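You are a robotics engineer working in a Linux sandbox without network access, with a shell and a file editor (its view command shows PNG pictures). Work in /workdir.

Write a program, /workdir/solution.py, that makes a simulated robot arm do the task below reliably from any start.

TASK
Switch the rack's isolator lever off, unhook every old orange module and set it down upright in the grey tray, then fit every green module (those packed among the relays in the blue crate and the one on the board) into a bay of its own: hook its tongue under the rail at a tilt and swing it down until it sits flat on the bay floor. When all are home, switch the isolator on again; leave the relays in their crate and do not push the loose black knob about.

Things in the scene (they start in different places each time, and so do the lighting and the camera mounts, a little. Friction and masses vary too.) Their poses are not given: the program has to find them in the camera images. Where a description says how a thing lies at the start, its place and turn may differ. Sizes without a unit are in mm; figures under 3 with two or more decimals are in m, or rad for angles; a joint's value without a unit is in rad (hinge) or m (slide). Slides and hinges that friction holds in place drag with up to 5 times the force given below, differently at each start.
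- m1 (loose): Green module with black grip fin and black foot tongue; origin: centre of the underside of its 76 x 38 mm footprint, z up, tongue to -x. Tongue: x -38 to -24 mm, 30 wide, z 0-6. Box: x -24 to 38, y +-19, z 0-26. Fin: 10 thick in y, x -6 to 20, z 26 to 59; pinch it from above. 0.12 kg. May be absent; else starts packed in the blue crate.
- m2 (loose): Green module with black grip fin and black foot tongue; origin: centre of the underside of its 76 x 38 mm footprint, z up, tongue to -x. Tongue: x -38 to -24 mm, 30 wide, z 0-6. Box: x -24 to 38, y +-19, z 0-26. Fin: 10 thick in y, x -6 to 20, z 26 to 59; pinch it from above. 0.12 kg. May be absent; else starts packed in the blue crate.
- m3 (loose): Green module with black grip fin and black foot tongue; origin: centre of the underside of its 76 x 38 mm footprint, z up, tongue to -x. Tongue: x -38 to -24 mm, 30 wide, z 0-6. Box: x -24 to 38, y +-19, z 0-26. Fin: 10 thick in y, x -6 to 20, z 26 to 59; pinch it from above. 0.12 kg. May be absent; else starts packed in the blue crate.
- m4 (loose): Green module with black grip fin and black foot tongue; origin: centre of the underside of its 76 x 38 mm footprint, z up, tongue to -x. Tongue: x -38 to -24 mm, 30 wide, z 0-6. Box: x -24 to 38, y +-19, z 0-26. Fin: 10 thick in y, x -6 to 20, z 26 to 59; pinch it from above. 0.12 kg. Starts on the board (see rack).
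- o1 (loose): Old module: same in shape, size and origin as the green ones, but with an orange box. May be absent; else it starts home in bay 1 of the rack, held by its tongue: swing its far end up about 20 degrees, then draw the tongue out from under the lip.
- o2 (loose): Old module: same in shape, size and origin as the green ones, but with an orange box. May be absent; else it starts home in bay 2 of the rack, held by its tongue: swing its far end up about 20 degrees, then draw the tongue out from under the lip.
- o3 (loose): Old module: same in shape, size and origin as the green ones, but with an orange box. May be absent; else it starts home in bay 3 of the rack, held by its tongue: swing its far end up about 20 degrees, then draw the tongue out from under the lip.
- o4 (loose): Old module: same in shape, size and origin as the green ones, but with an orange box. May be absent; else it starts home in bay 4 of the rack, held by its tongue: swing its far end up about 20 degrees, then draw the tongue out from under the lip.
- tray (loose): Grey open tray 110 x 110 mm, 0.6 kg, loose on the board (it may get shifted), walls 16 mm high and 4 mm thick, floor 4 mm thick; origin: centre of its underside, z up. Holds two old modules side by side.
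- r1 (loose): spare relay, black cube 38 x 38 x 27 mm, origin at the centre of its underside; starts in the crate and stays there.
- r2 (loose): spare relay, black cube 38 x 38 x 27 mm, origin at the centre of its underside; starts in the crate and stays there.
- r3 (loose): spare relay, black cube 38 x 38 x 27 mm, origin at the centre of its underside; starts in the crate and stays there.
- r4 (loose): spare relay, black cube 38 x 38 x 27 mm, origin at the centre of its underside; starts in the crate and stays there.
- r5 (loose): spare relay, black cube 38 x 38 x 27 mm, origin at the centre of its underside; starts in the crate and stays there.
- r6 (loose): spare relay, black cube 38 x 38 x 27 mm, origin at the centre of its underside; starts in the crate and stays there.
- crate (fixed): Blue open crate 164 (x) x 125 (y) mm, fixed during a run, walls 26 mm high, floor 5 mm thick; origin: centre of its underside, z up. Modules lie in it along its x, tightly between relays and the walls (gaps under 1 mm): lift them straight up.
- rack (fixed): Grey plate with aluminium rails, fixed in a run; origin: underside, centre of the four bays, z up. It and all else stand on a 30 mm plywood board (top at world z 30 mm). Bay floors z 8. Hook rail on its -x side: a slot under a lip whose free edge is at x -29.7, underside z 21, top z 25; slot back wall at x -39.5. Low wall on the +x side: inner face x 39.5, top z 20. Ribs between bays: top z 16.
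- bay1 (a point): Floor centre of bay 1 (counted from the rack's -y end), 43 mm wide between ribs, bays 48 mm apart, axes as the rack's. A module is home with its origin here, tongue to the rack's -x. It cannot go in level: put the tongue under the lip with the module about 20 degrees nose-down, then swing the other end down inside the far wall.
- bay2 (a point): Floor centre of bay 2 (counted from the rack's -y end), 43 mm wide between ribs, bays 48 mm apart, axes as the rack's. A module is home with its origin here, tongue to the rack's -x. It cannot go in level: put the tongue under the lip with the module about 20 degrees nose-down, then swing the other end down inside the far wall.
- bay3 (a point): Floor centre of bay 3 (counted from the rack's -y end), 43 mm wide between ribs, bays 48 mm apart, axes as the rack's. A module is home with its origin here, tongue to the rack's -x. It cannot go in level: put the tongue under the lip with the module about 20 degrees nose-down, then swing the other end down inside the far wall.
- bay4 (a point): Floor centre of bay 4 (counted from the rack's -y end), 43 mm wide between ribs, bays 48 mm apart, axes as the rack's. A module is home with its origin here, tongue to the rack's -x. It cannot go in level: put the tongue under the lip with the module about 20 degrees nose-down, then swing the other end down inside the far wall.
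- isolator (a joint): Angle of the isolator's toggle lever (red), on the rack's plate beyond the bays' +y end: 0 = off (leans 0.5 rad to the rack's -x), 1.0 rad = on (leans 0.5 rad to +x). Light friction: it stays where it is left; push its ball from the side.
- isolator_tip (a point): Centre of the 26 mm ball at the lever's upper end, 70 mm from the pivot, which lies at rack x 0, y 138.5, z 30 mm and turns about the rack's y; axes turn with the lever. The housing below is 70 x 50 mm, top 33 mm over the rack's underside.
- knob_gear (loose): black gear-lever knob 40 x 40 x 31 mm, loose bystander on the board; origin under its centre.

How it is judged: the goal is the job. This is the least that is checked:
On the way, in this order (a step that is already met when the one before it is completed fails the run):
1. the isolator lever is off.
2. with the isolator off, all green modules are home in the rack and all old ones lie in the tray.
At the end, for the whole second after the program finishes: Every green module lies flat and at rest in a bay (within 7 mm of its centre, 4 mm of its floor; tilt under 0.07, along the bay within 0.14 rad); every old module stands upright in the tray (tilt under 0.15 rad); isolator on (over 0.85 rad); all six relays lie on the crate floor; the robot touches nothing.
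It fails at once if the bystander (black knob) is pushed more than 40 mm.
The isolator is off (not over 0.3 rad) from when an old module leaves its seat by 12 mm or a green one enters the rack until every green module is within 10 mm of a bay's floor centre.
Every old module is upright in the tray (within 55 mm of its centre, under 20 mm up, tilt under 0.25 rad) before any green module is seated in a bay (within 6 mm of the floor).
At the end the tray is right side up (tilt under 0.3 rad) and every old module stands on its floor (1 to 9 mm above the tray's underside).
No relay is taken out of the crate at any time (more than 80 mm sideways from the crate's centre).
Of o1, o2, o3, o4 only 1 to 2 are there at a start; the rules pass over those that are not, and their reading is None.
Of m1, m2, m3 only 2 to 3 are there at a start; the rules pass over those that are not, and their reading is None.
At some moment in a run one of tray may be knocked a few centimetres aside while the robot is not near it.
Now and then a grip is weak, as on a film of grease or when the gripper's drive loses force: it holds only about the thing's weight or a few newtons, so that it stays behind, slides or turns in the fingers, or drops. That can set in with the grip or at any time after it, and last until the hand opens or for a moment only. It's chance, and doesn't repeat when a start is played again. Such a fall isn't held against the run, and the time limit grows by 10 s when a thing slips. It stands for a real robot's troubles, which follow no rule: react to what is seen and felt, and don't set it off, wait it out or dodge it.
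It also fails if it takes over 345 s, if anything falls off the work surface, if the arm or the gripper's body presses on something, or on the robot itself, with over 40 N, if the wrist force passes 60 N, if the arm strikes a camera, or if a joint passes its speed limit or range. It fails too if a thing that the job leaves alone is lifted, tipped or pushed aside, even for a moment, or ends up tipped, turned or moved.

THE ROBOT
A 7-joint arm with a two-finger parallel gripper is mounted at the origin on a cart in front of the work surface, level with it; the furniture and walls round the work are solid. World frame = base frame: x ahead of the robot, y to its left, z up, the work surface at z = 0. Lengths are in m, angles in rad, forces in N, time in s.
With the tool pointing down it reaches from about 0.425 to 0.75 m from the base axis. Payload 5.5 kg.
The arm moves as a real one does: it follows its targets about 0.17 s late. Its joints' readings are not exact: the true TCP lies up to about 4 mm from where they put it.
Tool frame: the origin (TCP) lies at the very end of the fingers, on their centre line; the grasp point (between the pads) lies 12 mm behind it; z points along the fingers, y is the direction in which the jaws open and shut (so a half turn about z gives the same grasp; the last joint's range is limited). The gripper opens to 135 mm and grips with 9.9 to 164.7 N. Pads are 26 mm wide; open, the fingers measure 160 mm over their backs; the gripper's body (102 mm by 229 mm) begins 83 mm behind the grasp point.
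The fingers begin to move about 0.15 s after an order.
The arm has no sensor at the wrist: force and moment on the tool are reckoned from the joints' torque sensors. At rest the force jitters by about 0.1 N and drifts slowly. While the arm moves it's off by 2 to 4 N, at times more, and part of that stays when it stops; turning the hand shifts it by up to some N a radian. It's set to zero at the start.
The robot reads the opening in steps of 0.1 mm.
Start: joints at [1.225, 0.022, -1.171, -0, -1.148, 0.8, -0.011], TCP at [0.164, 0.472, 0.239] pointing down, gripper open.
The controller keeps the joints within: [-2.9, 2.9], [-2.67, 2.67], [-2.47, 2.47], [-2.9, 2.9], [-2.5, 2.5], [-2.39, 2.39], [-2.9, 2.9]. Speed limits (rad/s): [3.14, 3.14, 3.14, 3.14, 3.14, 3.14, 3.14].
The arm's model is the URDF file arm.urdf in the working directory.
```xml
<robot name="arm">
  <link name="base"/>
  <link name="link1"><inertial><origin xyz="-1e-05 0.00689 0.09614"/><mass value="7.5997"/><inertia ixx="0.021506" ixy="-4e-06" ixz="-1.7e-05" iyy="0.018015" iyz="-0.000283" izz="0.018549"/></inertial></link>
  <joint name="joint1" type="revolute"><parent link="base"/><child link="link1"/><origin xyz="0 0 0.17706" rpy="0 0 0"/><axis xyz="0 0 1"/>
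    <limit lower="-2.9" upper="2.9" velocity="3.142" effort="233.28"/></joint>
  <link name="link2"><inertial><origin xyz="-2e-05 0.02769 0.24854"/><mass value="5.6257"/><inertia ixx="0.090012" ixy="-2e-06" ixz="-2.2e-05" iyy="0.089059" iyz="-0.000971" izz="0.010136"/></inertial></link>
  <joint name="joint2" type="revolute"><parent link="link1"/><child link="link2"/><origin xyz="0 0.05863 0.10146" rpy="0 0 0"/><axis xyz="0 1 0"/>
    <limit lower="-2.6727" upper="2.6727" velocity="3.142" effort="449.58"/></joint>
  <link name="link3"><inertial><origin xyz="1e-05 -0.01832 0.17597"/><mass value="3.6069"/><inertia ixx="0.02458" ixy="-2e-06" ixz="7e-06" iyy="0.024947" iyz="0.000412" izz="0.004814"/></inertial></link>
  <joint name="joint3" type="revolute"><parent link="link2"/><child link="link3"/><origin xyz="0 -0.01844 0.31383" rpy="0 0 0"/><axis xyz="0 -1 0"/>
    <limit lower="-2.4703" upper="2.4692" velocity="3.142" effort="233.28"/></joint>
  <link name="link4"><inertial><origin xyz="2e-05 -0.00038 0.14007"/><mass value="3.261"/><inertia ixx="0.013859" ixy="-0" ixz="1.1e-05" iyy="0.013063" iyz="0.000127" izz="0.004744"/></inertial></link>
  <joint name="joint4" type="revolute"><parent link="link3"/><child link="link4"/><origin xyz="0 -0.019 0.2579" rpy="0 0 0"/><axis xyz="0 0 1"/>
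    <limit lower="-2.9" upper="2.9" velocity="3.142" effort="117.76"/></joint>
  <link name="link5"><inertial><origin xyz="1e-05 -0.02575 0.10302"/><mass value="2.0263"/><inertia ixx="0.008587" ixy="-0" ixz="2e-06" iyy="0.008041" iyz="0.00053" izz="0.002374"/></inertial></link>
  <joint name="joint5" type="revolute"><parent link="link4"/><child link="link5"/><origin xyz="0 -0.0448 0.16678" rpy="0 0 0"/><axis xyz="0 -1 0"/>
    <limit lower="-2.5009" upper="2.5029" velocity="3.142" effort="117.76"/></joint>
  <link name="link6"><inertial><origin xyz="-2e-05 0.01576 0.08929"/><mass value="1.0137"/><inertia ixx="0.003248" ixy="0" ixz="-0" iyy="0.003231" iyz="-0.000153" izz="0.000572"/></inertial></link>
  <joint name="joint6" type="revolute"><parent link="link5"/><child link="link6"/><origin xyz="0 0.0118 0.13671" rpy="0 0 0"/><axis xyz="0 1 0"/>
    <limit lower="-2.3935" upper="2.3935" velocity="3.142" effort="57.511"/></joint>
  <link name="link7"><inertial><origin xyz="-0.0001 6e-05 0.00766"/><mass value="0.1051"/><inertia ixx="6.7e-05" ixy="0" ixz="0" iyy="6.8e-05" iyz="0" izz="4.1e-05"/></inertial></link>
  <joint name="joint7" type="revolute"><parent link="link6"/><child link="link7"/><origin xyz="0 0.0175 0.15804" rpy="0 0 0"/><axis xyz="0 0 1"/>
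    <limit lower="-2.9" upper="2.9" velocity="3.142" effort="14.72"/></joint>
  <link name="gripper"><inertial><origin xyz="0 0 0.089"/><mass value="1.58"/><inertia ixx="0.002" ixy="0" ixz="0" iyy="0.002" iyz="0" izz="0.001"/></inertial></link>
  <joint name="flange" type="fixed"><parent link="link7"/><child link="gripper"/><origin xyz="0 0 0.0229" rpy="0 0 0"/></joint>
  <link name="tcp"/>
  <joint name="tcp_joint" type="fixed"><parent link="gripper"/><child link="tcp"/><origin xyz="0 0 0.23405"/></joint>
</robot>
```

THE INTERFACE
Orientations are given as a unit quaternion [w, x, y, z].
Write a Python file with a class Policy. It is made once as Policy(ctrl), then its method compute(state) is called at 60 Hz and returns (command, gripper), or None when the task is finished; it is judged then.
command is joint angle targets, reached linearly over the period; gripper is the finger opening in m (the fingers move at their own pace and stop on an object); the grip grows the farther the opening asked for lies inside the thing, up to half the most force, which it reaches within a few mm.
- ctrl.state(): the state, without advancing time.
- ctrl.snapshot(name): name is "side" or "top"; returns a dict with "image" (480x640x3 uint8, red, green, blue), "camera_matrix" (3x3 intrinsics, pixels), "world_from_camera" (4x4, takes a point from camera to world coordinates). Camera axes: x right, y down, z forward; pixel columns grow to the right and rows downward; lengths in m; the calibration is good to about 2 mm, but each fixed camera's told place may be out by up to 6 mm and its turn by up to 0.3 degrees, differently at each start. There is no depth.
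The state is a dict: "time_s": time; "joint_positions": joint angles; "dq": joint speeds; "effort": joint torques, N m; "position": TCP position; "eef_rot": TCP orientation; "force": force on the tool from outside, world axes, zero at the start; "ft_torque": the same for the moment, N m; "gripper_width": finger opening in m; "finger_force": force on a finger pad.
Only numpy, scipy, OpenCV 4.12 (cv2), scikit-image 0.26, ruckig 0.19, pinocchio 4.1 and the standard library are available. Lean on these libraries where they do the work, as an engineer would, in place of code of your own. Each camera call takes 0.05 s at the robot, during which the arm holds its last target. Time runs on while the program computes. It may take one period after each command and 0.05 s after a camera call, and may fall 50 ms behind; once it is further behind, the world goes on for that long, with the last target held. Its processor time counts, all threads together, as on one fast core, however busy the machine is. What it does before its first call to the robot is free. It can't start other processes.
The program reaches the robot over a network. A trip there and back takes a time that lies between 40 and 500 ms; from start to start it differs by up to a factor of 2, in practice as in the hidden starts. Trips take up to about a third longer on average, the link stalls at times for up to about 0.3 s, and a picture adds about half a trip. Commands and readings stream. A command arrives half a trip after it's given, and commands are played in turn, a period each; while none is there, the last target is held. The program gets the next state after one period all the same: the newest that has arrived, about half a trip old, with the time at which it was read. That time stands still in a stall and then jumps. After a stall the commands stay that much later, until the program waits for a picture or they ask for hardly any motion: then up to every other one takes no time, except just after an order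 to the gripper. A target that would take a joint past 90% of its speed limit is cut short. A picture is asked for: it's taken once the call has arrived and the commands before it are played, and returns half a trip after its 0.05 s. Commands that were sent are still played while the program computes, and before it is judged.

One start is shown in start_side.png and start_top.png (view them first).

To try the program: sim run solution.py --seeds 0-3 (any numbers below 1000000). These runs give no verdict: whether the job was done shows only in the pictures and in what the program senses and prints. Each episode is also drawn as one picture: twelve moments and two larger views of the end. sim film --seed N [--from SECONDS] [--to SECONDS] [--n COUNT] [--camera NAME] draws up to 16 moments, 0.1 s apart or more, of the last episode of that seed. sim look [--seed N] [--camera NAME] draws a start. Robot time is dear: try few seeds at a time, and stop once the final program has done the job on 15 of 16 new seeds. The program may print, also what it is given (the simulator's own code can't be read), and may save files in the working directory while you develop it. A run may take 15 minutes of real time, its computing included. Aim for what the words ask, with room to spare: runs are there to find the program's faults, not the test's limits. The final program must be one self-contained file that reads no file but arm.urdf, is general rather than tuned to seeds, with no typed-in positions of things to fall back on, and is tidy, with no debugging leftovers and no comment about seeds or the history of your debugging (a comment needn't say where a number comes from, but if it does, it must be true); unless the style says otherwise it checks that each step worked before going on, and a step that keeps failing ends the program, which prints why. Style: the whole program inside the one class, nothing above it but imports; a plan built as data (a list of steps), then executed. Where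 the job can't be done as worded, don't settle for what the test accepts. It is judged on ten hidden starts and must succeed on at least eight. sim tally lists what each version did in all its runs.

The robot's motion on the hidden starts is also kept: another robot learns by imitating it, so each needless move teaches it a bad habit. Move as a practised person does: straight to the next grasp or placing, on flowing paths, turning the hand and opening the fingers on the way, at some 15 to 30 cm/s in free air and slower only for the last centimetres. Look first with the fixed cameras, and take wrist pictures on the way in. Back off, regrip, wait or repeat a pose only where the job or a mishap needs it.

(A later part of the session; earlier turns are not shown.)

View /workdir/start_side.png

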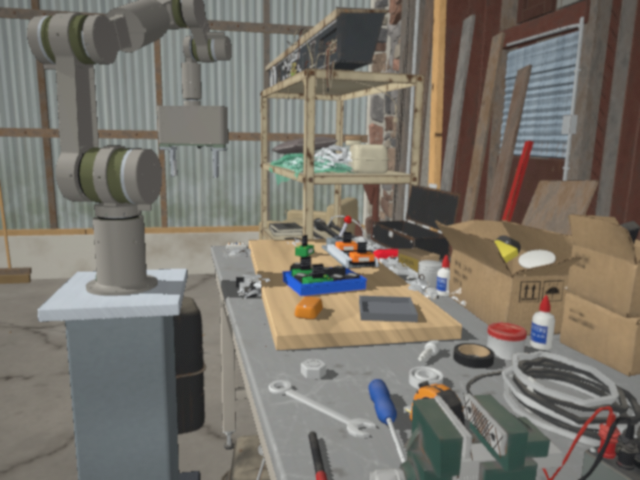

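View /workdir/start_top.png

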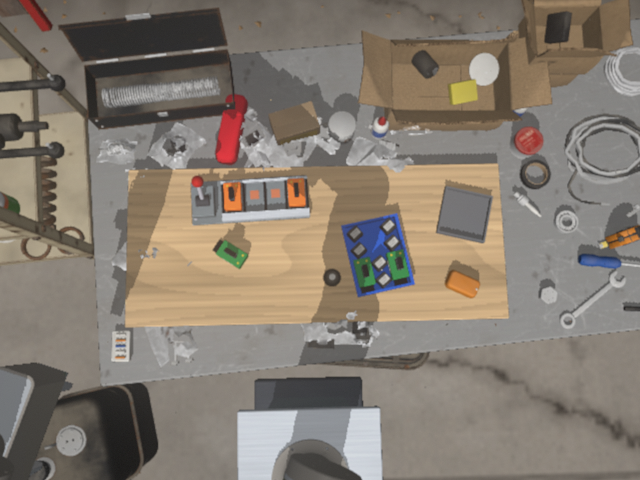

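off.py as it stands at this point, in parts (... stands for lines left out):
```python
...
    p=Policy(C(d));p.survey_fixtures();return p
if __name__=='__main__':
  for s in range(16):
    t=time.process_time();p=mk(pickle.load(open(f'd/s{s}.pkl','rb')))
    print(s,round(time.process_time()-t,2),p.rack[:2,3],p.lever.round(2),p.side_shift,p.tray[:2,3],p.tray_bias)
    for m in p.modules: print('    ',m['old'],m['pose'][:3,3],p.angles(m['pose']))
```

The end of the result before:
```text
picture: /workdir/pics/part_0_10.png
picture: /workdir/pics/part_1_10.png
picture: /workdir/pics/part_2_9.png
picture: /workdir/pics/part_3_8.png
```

View /workdir/pics/part_0_10.png

View /workdir/pics/part_1_10.png

View /workdir/pics/part_2_9.png

View /workdir/pics/part_3_8.png

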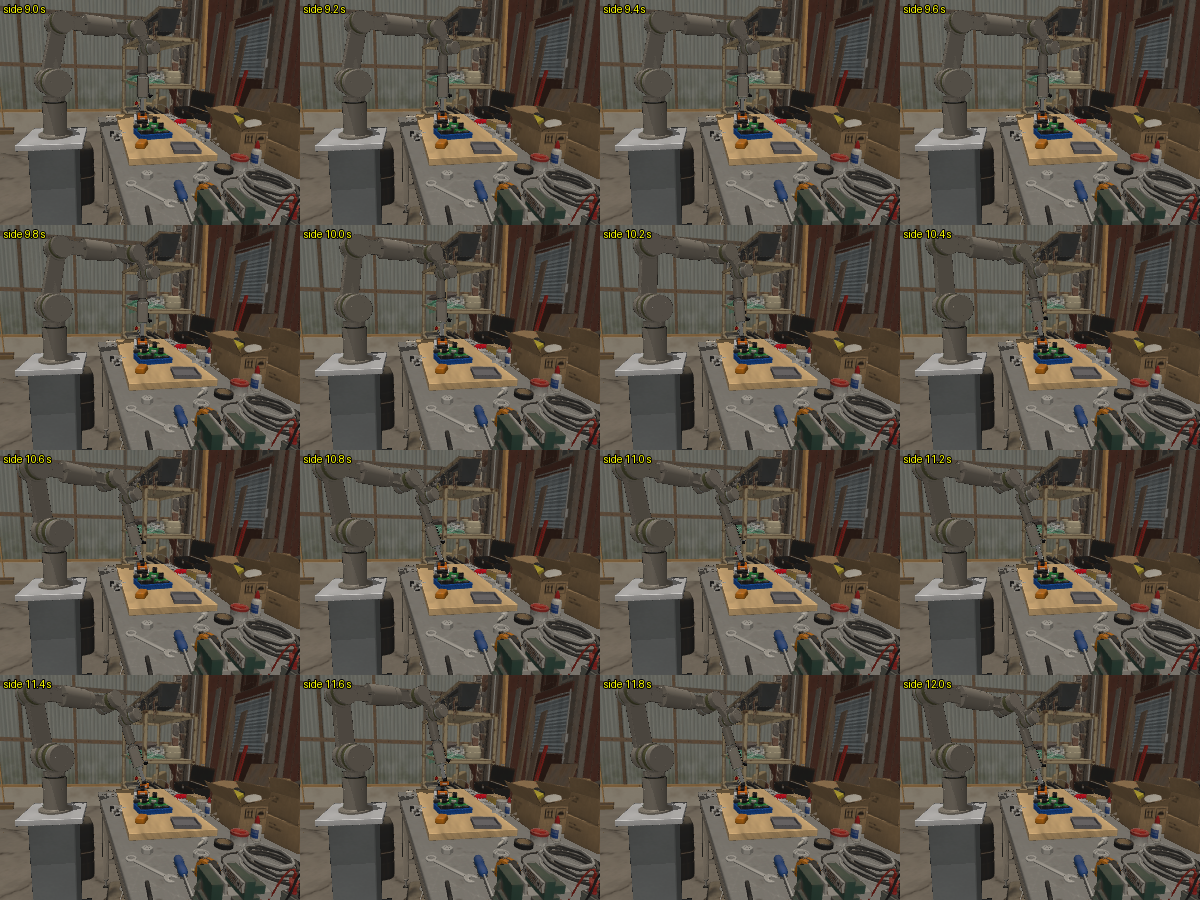

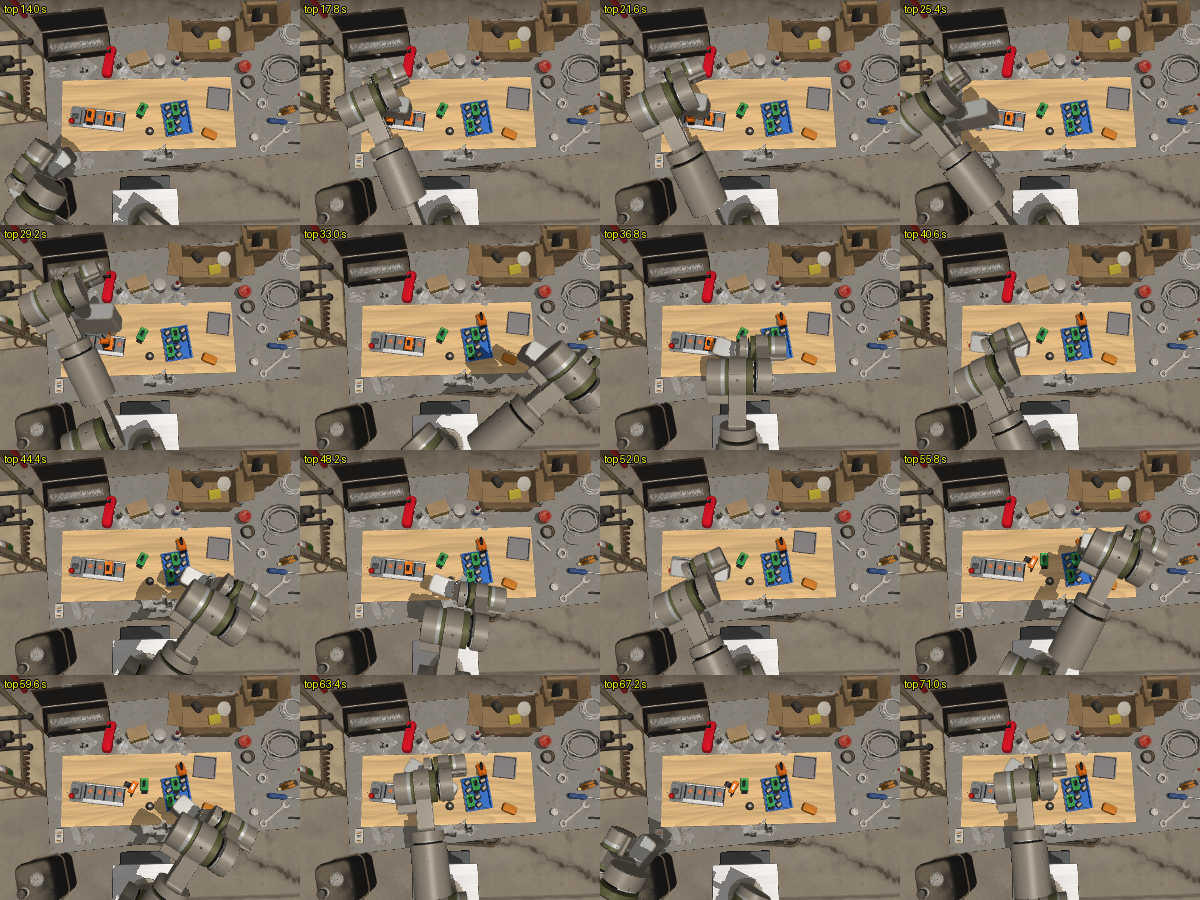

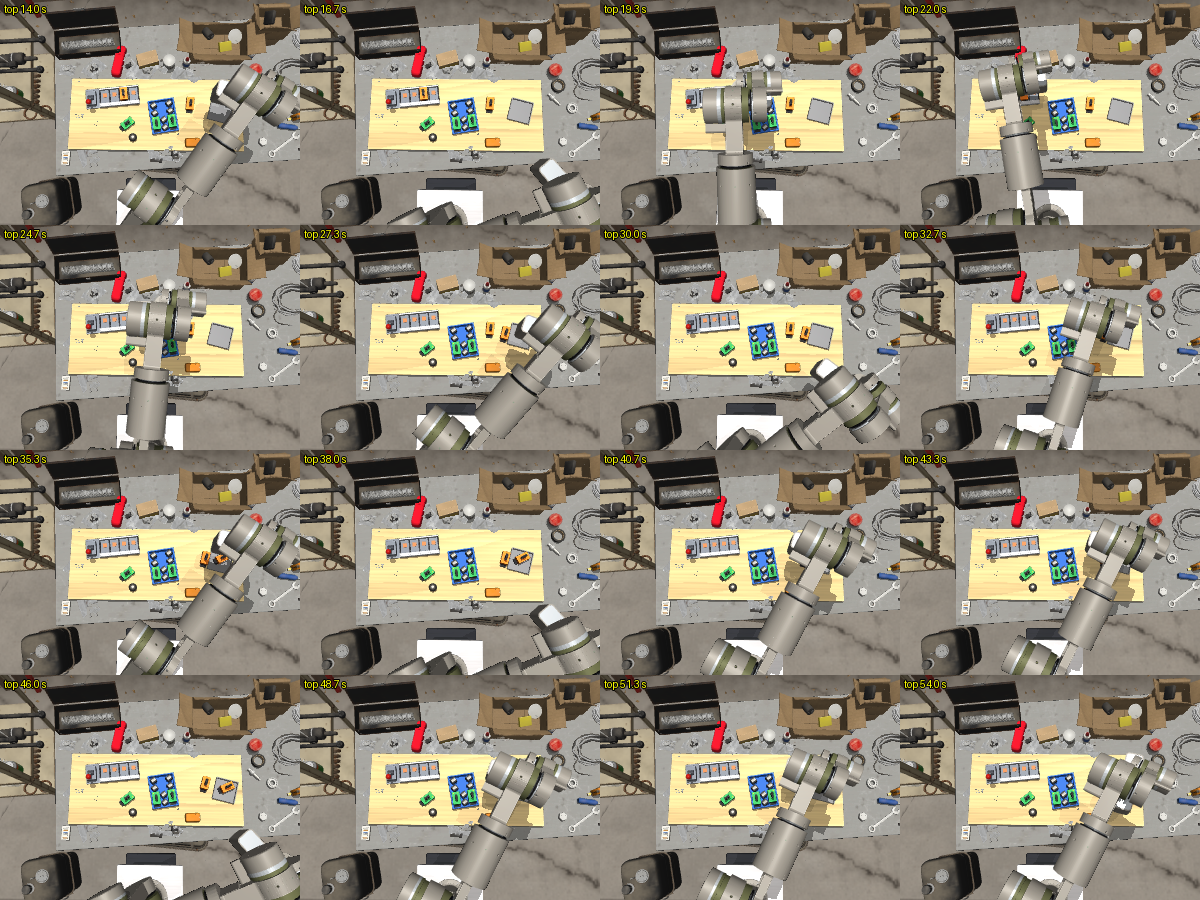

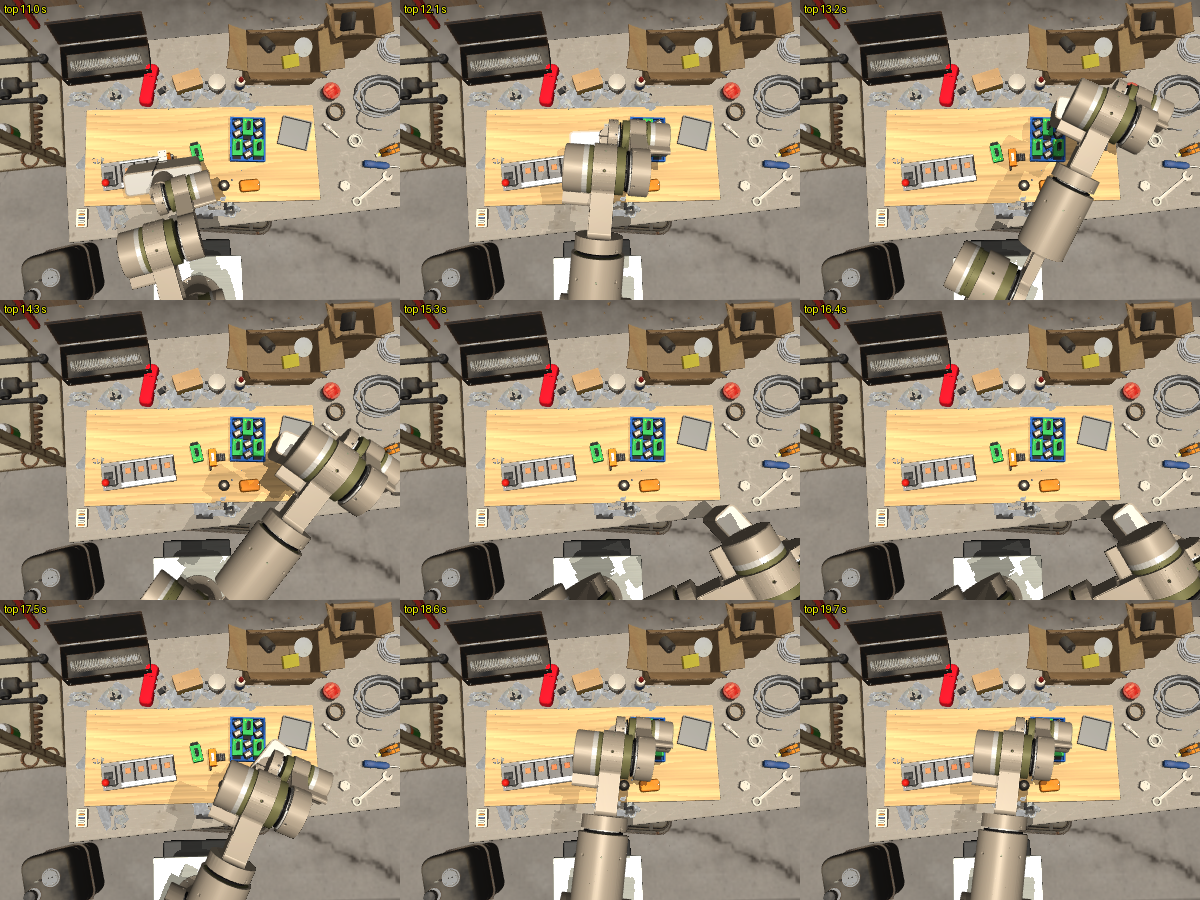

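```bash
cd /workdir; python - <<'E'
from ed import *
B("    def run(self):","    # ------------------------------------------------------------------ steps",'''    def run(self):
        """Look, plan, execute; after a mishap, look again and plan what is left."""
        try:
            self.survey_fixtures()
        except self.Mishap as mishap:
            print(f"Stopped: {mishap}")
            return
        failures = Counter()
        plan = self.make_plan()
        while plan:
            step, *args = plan.pop(0)
            try:
                yield from step(*args)
            except self.Mishap as mishap:
                print(f"{self.state['time_s']:.1f} s, {step.__name__}: {mishap}")
                key = step.__name__, sum(m["place"] is not None and m["seen"] for m in self.modules)
                failures[key] += 1
                if failures[key] == self.TRIES:
                    print(f"Stopped: {step.__name__} has failed {self.TRIES} times")
                    return
                plan = [(self.withdraw,), (self.resurvey,)]
            if step == self.resurvey and not plan:
                plan = self.make_plan()
        print("Done: the green modules are home, the old ones in the tray, the isolator is on")

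    def make_plan(self):
        """The steps, as (action, arguments...), that lead from the present scene to the goal."""
        def fetch(module):
            return [(self.reach, module), (self.confirm, not module["old"]), (self.pinch, module), (self.lift, module)]

        # Strays first, as they may be in the way; then from the lever's end towards the tray,
        # so that the arm does not hide what it has just put down.
        todo = sorted((m for m in self.modules if m["place"] is None),
                      key=lambda m: (not m["old"], not m["stray"], -m["pose"][1, 3]))
        plan = [(self.switch, self.OFF)] if todo and self.lever > 0.2 else []
        for module in todo:
            if self.fallen(module["pose"]):
                return plan + fetch(module) + [(self.stand_up, module), (self.withdraw,), (self.resurvey,)]
        bays = [bay for bay in (3, 2, 1, 0) if all(m["place"] != bay for m in self.modules)]
        if len(bays) > sum(not m["old"] for m in todo) and 1 in bays:
            bays.remove(1)
        for module in todo:
            if module["old"]:
                plan += fetch(module) + [(self.stow, module)]
            else:
                bay = bays.pop(0)
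                plan += fetch(module) + [(self.hook, module, bay), (self.swing_home, module, bay)]
        return plan + [(self.switch, self.ON), (self.finish,)]

''')
R("import deque","import Counter, deque")
R('''            yield from self.confirm()
            if any(not m["seen"] for m in self.modules):
                raise self.Mishap("the arm hides a module that is yet to be checked")
''','''            yield from self.confirm(True, True)
''')
B("    def reach(","    def stow(",'''    def reach(self, module):
        """Bring the open fingers down on either side of a module's fin."""
        fallen = self.fallen(module["pose"])
        module["grip"] = self.side_grip(module["pose"]) if fallen else self.pose(*self.GRASP)
        grasp = module["pose"] @ module["grip"]
        # The last joint cannot turn all the way round; the closing jaws turn the module the rest.
        turn = self.wrap(self.angles(grasp)[0] - np.arctan2(grasp[1, 3], grasp[0, 3]))
        module["askew"] = np.clip(turn, -2.84, 2.84) - turn
        grasp[:3, :3] = self.pose(yaw=module["askew"])[:3, :3] @ grasp[:3, :3]
        unsure = module["askew"] or module["stray"] or 1 not in self.felt
        above = grasp @ self.pose(z=31 + (self.perch(module["pose"]) if module["stray"] else 0))
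        yield from self.travel(self.raised(above, max(self.CARRY + 16, above[2, 3] + 20)),
                               46 if fallen else 36 if unsure else 26)
        yield from self.move(above, self.BRISK)
        if not module["stray"]:
            yield from self.move(grasp @ self.pose(z=8), 90)
            yield from self.move(grasp, 60, None if unsure else 20)
            return
        # A stray may rest on other things: go down slowly and stop if the fingertips touch.
        for _ in chain(self.move(grasp, 8), self.settle()):
            yield
            if self.state["finger_force"] > 0.5:
                self.halt()
                yield from self.move(self.hand() @ self.pose(z=3 if fallen else 7), self.SLOW, guard=False)
                return

    def confirm(self, olds_required=False, greens_required=False):
        """While the hand is at rest elsewhere, see that the lever and the modules are as they were left."""
        yield from self.hold(0.4)
        if not self.lever_seen:
            angle = self.see_lever(self.look("side"))
            if abs(angle - self.lever) > 0.12:
                raise self.Mishap(f"the lever stands at {angle:.2f} rad")
            self.lever_seen = True
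        pending = [m for m in self.modules if not m["seen"] and not self.hidden(m["pose"][:3, 3])]
        tray_matters = any(m["old"] and not (m["place"] and m["seen"]) for m in self.modules)
        if pending or tray_matters:
            top = self.look("top")
            if tray_matters and not self.hidden(self.tray[:3, 3]):
                self.find_tray(top)
            for module in pending:
                found = self.find_modules(top, module["old"], module["pose"])
                if not found or self.place_of(found[0], module["old"]) != module["place"]:
                    raise self.Mishap("a module is not where it was put")
                module.update(pose=found[0], seen=True, fast=not module["old"])
        if any(not m["seen"] and (olds_required if m["old"] else greens_required) for m in self.modules):
            raise self.Mishap("the arm hides a module that is yet to be checked")

    def pinch(self, module):
        """Close on the fin; the opening at which a finger meets it tells how far off centre it is."""
        fin = 26 if self.fallen(module["pose"]) else 10
        across = self.hand()[:3, 1]
        speed = 26 if 1 in self.felt else 18
        module["fast"] = False
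        log, met, centred = [], None, bool(module["askew"])
        for _ in range(3 * self.RATE):
            self.opening = max(fin - self.LIGHT, self.opening - speed / self.RATE)
            yield
            width, pad = self.state["gripper_width"] * 1000, self.state["finger_force"]
            if not log or self.state["time_s"] > log[-1][0]:
                log.append((self.state["time_s"], width, self.state["force"] @ across))
            if met is None and pad > 0.03 and len(log) > 4:
                met = len(log) - 1
            if met and not centred and (len(log) > met + 8 or pad > 8):
                _, widths, forces = np.array(log).T
                push = forces[met:].mean() - forces[max(met - 6, 0):met].mean()
                error = np.sign(push) * max(widths[met - 1:met + 1].mean() - fin - 0.3, 0) / 2 * (abs(push) > 0.1)
                self.goal[:3] += across * error
                self.note_error(module, across * error)
                centred = True
            if width < fin + 0.6 and pad > 8 or width < fin - self.LIGHT + 0.2:
                break
        else:
            if abs(width - fin) > 4:
                raise self.Mishap(f"the fingers stopped {width:.0f} mm apart, so not on the fin")
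        self.holding = True
        self.check_grip()

    def lift(self, module):
        """Take the module up, first drawing its tongue out if that is under the lip."""
        hand, grip = self.hand(), module["grip"]
        pose = hand @ np.linalg.inv(grip)
        if self.hooked(pose):
            yaw, pitch, _ = self.angles(pose)
            tip = self.pose(*self.apply(pose, np.array([-38, 0, 0])), yaw)
            out = -22 - self.local(self.rack, tip)[0]

            def tilted(x, z, tilt):
                return tip @ self.pose(x, 0, z, 0, -tilt) @ self.pose(38) @ grip

            yield from self.move(tilted(0, 1.5, -pitch), 10)
            for tilt in np.linspace(-pitch, self.TILT, 8)[1:]:
                yield from self.move(tilted(np.interp(tilt, (0.17, self.TILT), (0, 3)), 2, tilt), self.SLOW,
                                     turn=0.22 + abs(tilt + pitch))
            yield from self.move(tilted(out, 2.5, self.TILT), self.SLOW)
            yield from self.move(tilted(out + 2, 24, self.TILT), 70)
            hand = tilted(out, 24, 0.15)
        else:
            yield from self.move(self.pose(z=10) @ hand, 50)
            yield from self.move(self.pose(z=32) @ hand, 90)
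        yield from self.move(self.raised(hand, max(self.CARRY + self.GRASP[2], hand[2, 3] + 45)), self.BRISK)

    def stand_up(self, module):
        """Turn a fallen module nearly upright over a free part of the board and let it settle there."""
        grip = module["grip"]
        side = np.sign(grip[1, 2])
        x, y = self.free_spot
        pose = self.pose(x, y, self.BOARD + 10, np.arctan2(y, x) + side * np.pi / 2, 0, -side * 0.45)
        yield from self.travel(self.raised(pose, self.CARRY + 10) @ grip)
        yield from self.move(self.pose(z=15) @ pose @ grip, self.BRISK)
        yield from self.move(pose @ grip, self.SLOW)
        yield from self.release(module, pose, None)

''')
R("        grip = module[\"grip\"] = self.see_grip(self.look(\"side\"), False)\n","        grip = module[\"grip\"] = self.see_grip(self.look(\"side\"), False)\n        self.opening = 10 - self.FIRM\n")
B("    def release(","    def finish(",'''    def release(self, module, pose, place):
        yield from self.hold(0.35)
        self.holding = False
        self.opening += 16
        module.update(pose=pose, place=place, seen=False, stray=False)
        yield from self.hold(0.2)
        hand = self.hand()
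        yield from self.move(hand @ self.pose(z=28), 110)
        yield from self.move(self.raised(self.hand(), self.CARRY + 16), self.BRISK)

''')
R('''        self.held = None
        self.opening = 26
        yield from self.move(self.pose(z=3) @ self.hand(), 5, guard=False)
        yield from self.move(self.raised(self.hand(), 170), self.BRISK, guard=False)
''','''        if self.opening < 20 or self.holding:
            self.opening += 16
            yield from self.move(self.pose(z=2) @ self.hand(), 6, guard=False)
        self.holding = False
        yield from self.move(self.raised(self.hand(), 175), self.BRISK, guard=False)
''')
R("        self.held = None\n","        self.holding = False\n")
R("        if self.held:","        if self.holding:")
R("< self.PINCH + 0.35:","< self.opening + 0.3:")
R("    PINCH = 9.2             # opening asked for on the 10 mm fin\n","    LIGHT, FIRM = 0.6, 0.8  # how far inside the fin the opening is asked for; light grips slide in a jam\n")
R('''        return -44 < x < -26 and abs(y) < 85 and z < 17 and pose[:3, 0] @ self.rack[:3, 0] > 0.9
''','''        return -44 < x < -26 and abs(y) < 85 and z < 19 and pose[:3, 0] @ self.rack[:3, 0] > 0.9 and pose[2, 2] > 0.9

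    @staticmethod
    def fallen(pose):
        return pose[2, 2] < 0.5

    def side_grip(self, pose):
        """The hand's pose on the ends of a fallen module's fin, in the module's frame."""
        up, lean = np.sign(pose[2, 1]), 0.35
        grip = self.pose(7, -5 * up, 45)
        grip[:3, 0], grip[:3, 2] = (0, -up * np.sin(lean), np.cos(lean)), (0, up * np.cos(lean), np.sin(lean))
        grip[:3, 1] = np.cross(grip[:3, 2], grip[:3, 0])
        return grip

    def perch(self, pose):
        """How far over the floor a stray module may be held up by the things around it."""
        things = ((self.crate, self.CRATE[0], 30), (self.rack, self.RACK[0], 17), (self.tray, self.TRAY[0], 12))
        return max((height for frame, box, height in things if self.over(frame, box, pose, 15)), default=0)
''')
R('''    def over(self, frame, box, pose):''','''    def over(self, frame, box, pose, margin=0):''')
R("box[0] < x < box[1] and box[2] < y < box[3]","box[0] - margin < x < box[1] + margin and box[2] - margin < y < box[3] + margin")
R('''            inside = np.abs(self.local(self.tray, pose)[:2]).max() < 40
            return "tray" if inside and pose[2, 2] > np.cos(0.13) else None
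''','''            footprint = self.corners(np.linalg.inv(self.tray) @ pose, self.MODULE[:2])[..., :2]
            crowding = sum(m["old"] and not m["place"] for m in self.modules if m["pose"] is not pose) > 0
            roomy = not crowding or self.gap_beside(pose)[1] > 44
            return "tray" if np.abs(footprint).max() < 54.5 and pose[2, 2] > np.cos(0.13) and roomy else None
''')
B("    def tray_slot(","    @staticmethod\n    def ball",'''    def tray_slot(self):
        """Where the held module goes: the tray's middle, or one of its halves if there are two."""
        olds = [m for m in self.modules if m["old"]]
        for other in olds:
            if other["place"]:
                return self.gap_beside(other["pose"])[0]
        return self.tray_frames()[0] @ self.pose(y=-23.5 if len(olds) > 1 else 0)

    def tray_frames(self):
        """Two frames on the tray's floor, square to each other and its walls; the first points nearest to ahead."""
        yaw = (self.angles(self.tray)[0] + np.pi / 4) % (np.pi / 2) - np.pi / 4
        return [self.pose(*self.tray[:2, 3], self.BOARD + 4, a) for a in (yaw, yaw - np.copysign(np.pi / 2, yaw))]

    def gap_beside(self, pose):
        """Centre and width of the widest strip of the tray that a module leaves free."""
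        gaps = []
        for frame in self.tray_frames():
            y = self.corners(np.linalg.inv(frame) @ pose, self.MODULE[:2])[..., 1]
            gaps += [(frame @ self.pose(y=(a + b) / 2), b - a) for a, b in ((-51, y.min()), (y.max(), 51))]
        return max(gaps, key=lambda gap: gap[1])

''')
R('''        if 1 not in self.felt and self.hooked(module["pose"]):
            self.learn_offset(1, error @ self.rack[:3, 1])
            return
        for other in self.modules:
            if other is not module and other["place"] is None and not self.hooked(other["pose"]):
                if np.linalg.norm(self.local(module["pose"], other["pose"])) < 100:
                    other["pose"] = self.pose(*0.6 * error) @ other["pose"]
''','''        if 1 not in self.felt:
            self.learn_offset(1, error @ self.rack[:3, 1])
        elif not module["stray"] and self.over(self.crate, self.CRATE[0], module["pose"]):
            for other in self.modules:
                if other["fast"] and self.over(self.crate, self.CRATE[0], other["pose"]):
                    other["pose"] = self.pose(*0.6 * error) @ other["pose"]
''')
R("the same will go for things close to it","the same will go for its neighbours")
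R('''        self.survey_modules(top)
        for module in self.modules:
            if module["old"]:
                module["pose"] = self.in_bay(self.nearest_bay(module["pose"]), -38, 0, 0)
''','''        self.find_tray(top)
        # A module is "fast" while the rack or the crate holds it, "seen" once a picture has shown it
        # in its "place", and a "stray" if it has ended up where nobody put it.
        for old in (True, False):
            self.modules += [{"old": old, "place": None, "seen": True, "stray": False, "fast": self.floor_at(pose) > 0,
                              "pose": self.in_bay(self.nearest_bay(pose), -38, 0, 0) if old else pose}
                             for pose in self.find_modules(top, old, level=True)]
        olds = sum(m["old"] for m in self.modules)
        if not (1 <= olds <= 2 and 3 <= len(self.modules) - olds <= 4):
            raise self.Mishap(f"{olds} old and {len(self.modules) - olds} green modules are to be seen")
''')
B("    def survey_modules(","    def find_tray(",'''    def survey_modules(self, top):
        """Find again all modules that can have moved, and a free spot on the board."""
        self.find_tray(top)
        found = []
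        for old in (True, False):
            loose = [m for m in self.modules if m["old"] == old and not m["fast"]]
            poses = self.find_modules(top, old) if loose else []
            if len(poses) != len(loose):
                raise self.Mishap("not all modules are to be seen")
            gaps = np.array([[np.linalg.norm(self.local(m["pose"] @ self.pose(7, 0, 26), p @ self.pose(7, 0, 26)))
                              for p in poses] for m in loose]).reshape(len(loose), len(loose))
            found += [(loose[i], poses[j], gaps[i, j]) for i, j in zip(*linear_sum_assignment(gaps))]
        for module, pose, gap in found:
            same = gap < 3 and module["place"] is None and pose[:3, 0] @ module["pose"][:3, 0] > np.cos(0.1)
            if not same:
                module.update(pose=pose, stray=True)
            module.update(seen=True, place=None)
        for module, pose, _ in found:
            module["place"] = self.place_of(pose, module["old"])
            module["fast"] = module["place"] not in (None, "tray")
        hue, saturation, _ = cv2.split(cv2.cvtColor(top["image"], cv2.COLOR_RGB2HSV))
        wood = np.uint8((hue > 8) & (hue < 45) & (np.abs(saturation - self.wood_saturation) < 35)) & self.board
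        rows, columns = np.nonzero(wood)
        spots = self.unproject(top, np.c_[columns, rows], self.BOARD)[:, :2]
        usable = ((np.abs(np.linalg.norm(spots, axis=1) - 560) < 90)
                  & (np.linalg.norm(spots - self.apply(self.rack, self.ball(self.OFF))[:2], axis=1) > 220))
        self.free_spot = spots[np.argmax(cv2.distanceTransform(wood, cv2.DIST_L2, 3)[rows, columns] * usable)]

''')
R("import approx_fprime","import approx_fprime, linear_sum_assignment")
B("    def find_modules(","    def see_grip(",'''    def find_modules(self, top, old, near=None, level=False):
        """Poses of the modules of one colour that are not known to be fast: all, or those near a pose."""
        mask = self.colour_mask(top, old) & cv2.dilate(self.board, np.ones((15, 15)))
        if old:
            mask &= 1 - self.bystanders
        for module in self.modules:
            if module["fast"] and module["old"] == old:
                mask &= 1 - self.silhouette(top, module["pose"], self.MODULE[1:2], 1)
        poses = []
        for outline in self.outlines(cv2.morphologyEx(mask, cv2.MORPH_OPEN, np.ones((2, 2)))):
            face, length, width = self.footprint(top, outline, self.BOARD + 32)
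            if length > 42 and width > 17 and (near is None or np.linalg.norm(self.local(near, face)[:2]) < 32):
                # The middle of a module's top is the black fin; the middle of its side is a white label.
                middle = np.array([(x, y, 0) for x in (-4, 0, 4) for y in (-2, 0, 2)])
                label = not level and np.median(self.sample(top["image"].min(2), top, self.apply(face, middle))) > 95
                poses.append(self.fit_fallen(top, face) if label else self.fit_upright(top, face, level))
        return poses

    def fit_upright(self, top, face, level):
        """Pose of a module, given the rough pose of its top; the yellow dots mark the end away from the tongue."""
        dots = np.array([(x, y, 0) for x in (22, 24, 26) for y in (-12, -10, -8, 8, 10, 12)])
        red, green, blue = np.float32(top["image"]).transpose(2, 0, 1)
        yellow = (np.minimum(red, green) - blue) / (np.maximum(red, green) + 20)
        face = max((face, face @ self.pose(yaw=np.pi)),
                   key=lambda f: np.sort(self.sample(yellow, top, self.apply(f, dots)))[-6:].sum())
        rough = self.raised(face @ self.pose(-7), self.BOARD + self.floor_at(face))
        in_rack = self.over(self.rack, self.RACK[0], rough)
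        boxes, backdrop = (self.MODULE[1:], [(self.rack, self.RACK)]) if in_rack else (self.MODULE, [])

        def scene(x):
            rest = (38 * abs(x[3]) + 19 * abs(x[4])) / 40
            return [(rough @ self.pose(x[0], x[1], rest, *np.divide(x[2:], 40)), boxes)]

        x, level_misfit = self.fit(top, lambda x: scene([*x, 0, 0]), np.zeros(3), (1, 0), backdrop)
        x = np.r_[x, 0, 0]
        if not level:
            tilted, misfit = self.fit(top, scene, x, (1, 0), backdrop)
            if in_rack or misfit < 0.85 * level_misfit:
                x = tilted
        return scene(x)[0][0]

    def fit_fallen(self, top, face):
        """Pose of a module, given the rough pose of its side; the black fin and tongue tell which way it lies."""
        black = np.array([(x, 0, z) for x in (0, 7, 14) for z in (38, 45, 52)] + [(x, 0, 3) for x in (-34, -31, -28)])
        centre = self.raised(face, self.BOARD + self.floor_at(face) + 19)
        rough = min((centre @ self.pose(yaw=yaw, roll=roll) @ self.pose(-7, 0, -13)
                     for yaw in (0, np.pi) for roll in (-np.pi / 2, np.pi / 2)),
                    key=lambda pose: self.sample(top["image"].max(2), top, self.apply(pose, black)).mean())
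        y = 19 * np.sign(rough[2, 1])
        boxes = [self.MODULE[0], self.MODULE[-1], self.MODULE[1], (-8.5, 22.5, y, y, 6, 17.5, 2)]

        def scene(x):
            return [(self.pose(*rough[:2, 3] + x[:2], rough[2, 3], x[2] / 40) @ self.pose(*-rough[:3, 3]) @ rough, boxes)]

        return scene(self.fit(top, scene, np.zeros(3))[0])[0][0]

''')
R("def hidden(self, point, margin=0):","def hidden(self, point):")
R("gaps[0] < 95 + margin / 2 or gaps[1] < 75 + margin","gaps[0] < 95 or gaps[1] < 75")
R('''    def place_of(self, pose, old):
''','''    def place_of(self, pose, module):
''')
R('''        if old:
            footprint''','''        if module["old"]:
            footprint''')
R('''crowding = sum(m["old"] and not m["place"] for m in self.modules if m["pose"] is not pose) > 0
            roomy = not crowding or self.gap_beside(pose)[1] > 44''','''others = [m for m in self.modules if m["old"] and m is not module]
            roomy = all(self.over(self.tray, self.TRAY[0], m["pose"]) for m in others) or self.gap_beside(pose)[1] > 44''')
R('self.place_of(found[0], module["old"])','self.place_of(found[0], module)')
R('self.place_of(pose, module["old"])','self.place_of(pose, module)')
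W()
s=open('wrap.txt').read()
s=s.replace("def place_of(s,pose,old):\n        r=super().place_of(pose,old)","def place_of(s,pose,m):\n        r=super().place_of(pose,m); old=m['old']").replace("lift stow","lift stand_up stow")
open('wrap.txt','w').write(s)
s=open('drop.txt').read().replace("s.held","s.holding");open('drop.txt','w').write(s)
E
OMP_NUM_THREADS=1 python - <<'E'
from off import *
for s in range(16):
    p=mk(pickle.load(open(f'd/s{s}.pkl','rb')));p.survey_modules(p.look('top'));print(s,[(m['old'],m['fast'],m['stray']) for m in p.modules if not m['fast']],p.free_spot,len(p.make_plan()))
E
bash go.sh 8-10; python pl.py 8 9 10
```

View /workdir/pics/m.png

```text
0 [(False, False, False)] [ 438.02 -379.75] 32
1 [(False, False, False)] [ 605.33 -236.28] 26
2 [(False, False, False)] [422.31 330.98] 26
3 [(False, False, False)] [ 580.47 -290.55] 32
4 [(False, False, False)] [ 422.97 -360.34] 31
5 [(False, False, False)] [ 455.42 -374.37] 32
6 [(False, False, False)] [603.45  56.63] 37
7 [(False, False, False)] [ 432.01 -345.97] 31
8 [(False, False, False)] [ 438.54 -343.01] 32
9 [(False, False, False)] [ 594.74 -206.52] 31
10 [(False, False, False)] [612.66  81.95] 31
11 [(False, False, False)] [ 436.61 -348.76] 26
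12 [(False, False, False)] [471.57  11.93] 37
13 [(False, False, False)] [ 600.16 -213.66] 26
14 [(False, False, False)] [469.99 -41.2 ] 37
15 [(False, False, False)] [564.73 -17.83] 37
seed 8: ran (72.26 s, 0.47 s of it while the program computed)
  peaks (forces smoothed over 0.04 s; joint_speed as a share of its limit): {'wrist_N': 24.15, 'joint_speed': 0.67}
  printed:
      offset axis 0: -1.1
      felt [-0.1  1.1] at [468.  98.]
      offset axis 1: 1.1
      13.7 grip [-0.3 -0.  -1. ] 0.0
      18.5 place True tray [-1.1 -0.4  4. ] [-0.01  0.    0.  ]
      23.4 grip [ 5.3 -0.  -0.7] 0.0
    The back wall was not felt: the module may be sliding in the fingers
      tip -41.3
      31.8 place False 3 [-1.6  0.4  0.5] [ 0.01 -0.01  0.01]
      felt [-0.  -0.1] at [ 530. -158.]
      35.4 grip [ 1.9 -0.  -0.4] 0.112
    The back wall was not felt: the module may be sliding in the fingers
      tip -41.3
      47.0 place False 2 [-1.4  1.2  0.7] [ 0.01 -0.01  0.01]
      felt [0.  0.3] at [ 606. -201.]
      50.8 grip [ 0.9  0.  -0.4] -0.0
      tip -38.9
      57.9 place False 1 [-1.2 -2.1  1.2] [ 0.01 -0.02  0.01]
      felt [0.  0.2] at [ 526. -234.]
      61.6 grip [-0.5  0.  -0.1] 0.0
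      tip -38.6
      67.9 place False 0 [-1.1 -2.6  0.9] [ 0.01 -0.02  0.  ]
      offset axis 0: 4.2
    Done: the green modules are home, the old ones in the tray, the isolator is on
seed 9: ran (136.92 s, 1.47 s of it while the program computed)
  peaks (forces smoothed over 0.04 s; joint_speed as a share of its limit): {'wrist_N': 34.64, 'joint_speed': 0.47}
  printed:
      offset axis 0: -10.3
      felt [ 0.3 -2.6] at [611. 184.]
      offset axis 1: -2.6
      14.1 grip [-1.1  0.  -1.1] 0.0
      19.1 place True tray [  0.2 -26.8   6.1] [-0.01 -0.02 -0.06]
      felt [-0.  0.] at [616. 136.]
      24.5 grip [-0.7  0.  -0.2] -0.0
      29.3 place True tray [-0.6 19.8  4. ] [-0.02  0.    0.  ]
      felt [1.1 0.9] at [471. 120.]
      32.6 grip [4.2 0.  0. ] 0.0
      tip -39.7
      39.5 place False 3 [0.1 1.1 1.3] [ 0.01 -0.01  0.04]
      felt [-0.2  1. ] at [471. -27.]
      42.9 grip [3.2 0.  1.1] -0.0
      tip -37.0
      49.5 place False None [7.5 1.7 7.1] [-0.   -0.16  0.06]
    49.5 s, confirm: a module is not where it was put
      53.0 place False None [7.6 1.7 7.3] [-0.   -0.16  0.06]
      felt [ 0.1 -0.7] at [618. 187.]
      67.9 grip [ 1.4 -0.   2.6] -0.0
      tip -35.6
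      74.4 place False None [7.9 1.5 6.8] [ 0.   -0.16  0.04]
    74.4 s, confirm: a module is not where it was put
      77.8 place False None [7.9 1.5 6.7] [ 0.   -0.15  0.04]
      felt [ 0.1 -1. ] at [619. 187.]
      91.7 grip [2.4 0.  2. ] -0.0
      tip -35.5
      98.2 place False None [8.6 1.7 7.1] [ 0.   -0.16  0.05]
    98.2 s, confirm: a module is not where it was put
      101.6 place False None [8.6 1.8 7.1] [ 0.   -0.16  0.05]
      felt [ 0.1 -0.7] at [619. 187.]
      115.6 grip [1.5 0.  2.5] 0.0
      tip -37.7
      122.9 place False 2 [-0.1  0.9  1.7] [ 0.   -0.02  0.04]
      felt [-0.  0.] at [ 483. -102.]
      126.4 grip [ 1.3 -0.   1.3] 0.0
      tip -37.8
      132.5 place False 0 [ 0.5 -0.   0.1] [0.01 0.   0.  ]
      offset axis 0: 1.8
    Done: the green modules are home, the old ones in the tray, the isolator is on
seed 10: ran (75.77 s, 0.93 s of it while the program computed)
  peaks (forces smoothed over 0.04 s; joint_speed as a share of its limit): {'wrist_N': 10.88, 'joint_speed': 0.39}
  printed:
      offset axis 0: 0.2
      felt [-0.7 -4.7] at [502. 265.]
      offset axis 1: -4.7
      14.4 grip [ 0.5  0.  -2.3] -0.0
      19.8 place True tray [ -1.5 -24.    4. ] [-0.  0.  0.]
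      felt [0.1 0.4] at [489. 170.]
      25.6 grip [-0.2  0.  -1.6] 0.0
      30.4 place True tray [-1.6 22.9  4. ] [-0.  0.  0.]
      felt [0.1 0.2] at [533.   9.]
      34.1 grip [ 0.3  0.  -1.5] 0.0
      tip -38.8
      41.4 place False 3 [-1.5  0.1  0.6] [ 0.01 -0.    0.03]
      felt [-0.2  1.1] at [ 446. -129.]
      45.3 grip [ 0.2 -0.  -1.4] -0.0
      tip -39.9
      53.5 place False 2 [-1.7 -0.4  0.6] [ 0.01 -0.    0.03]
      felt [-0.   0.3] at [ 527. -157.]
      57.3 grip [-1.   0.  -1.2] 0.0
      tip -38.6
      63.5 place False 0 [-2.  -1.3  0.3] [0.01 0.   0.01]
      offset axis 0: 3.7
    66.7 s, finish: the lever's ball is not to be seen
    69.5 s, resurvey: not all modules are to be seen
    71.1 s, resurvey: not all modules are to be seen
    72.6 s, resurvey: not all modules are to be seen
    74.3 s, resurvey: not all modules are to be seen
    Stopped: resurvey has failed 4 times
seed 8 drawn, picture: /workdir/pics/film_46_8.png
seed 9 drawn, picture: /workdir/pics/film_46_9.png
seed 10 drawn, picture: /workdir/pics/film_46_10.png
3 run
```

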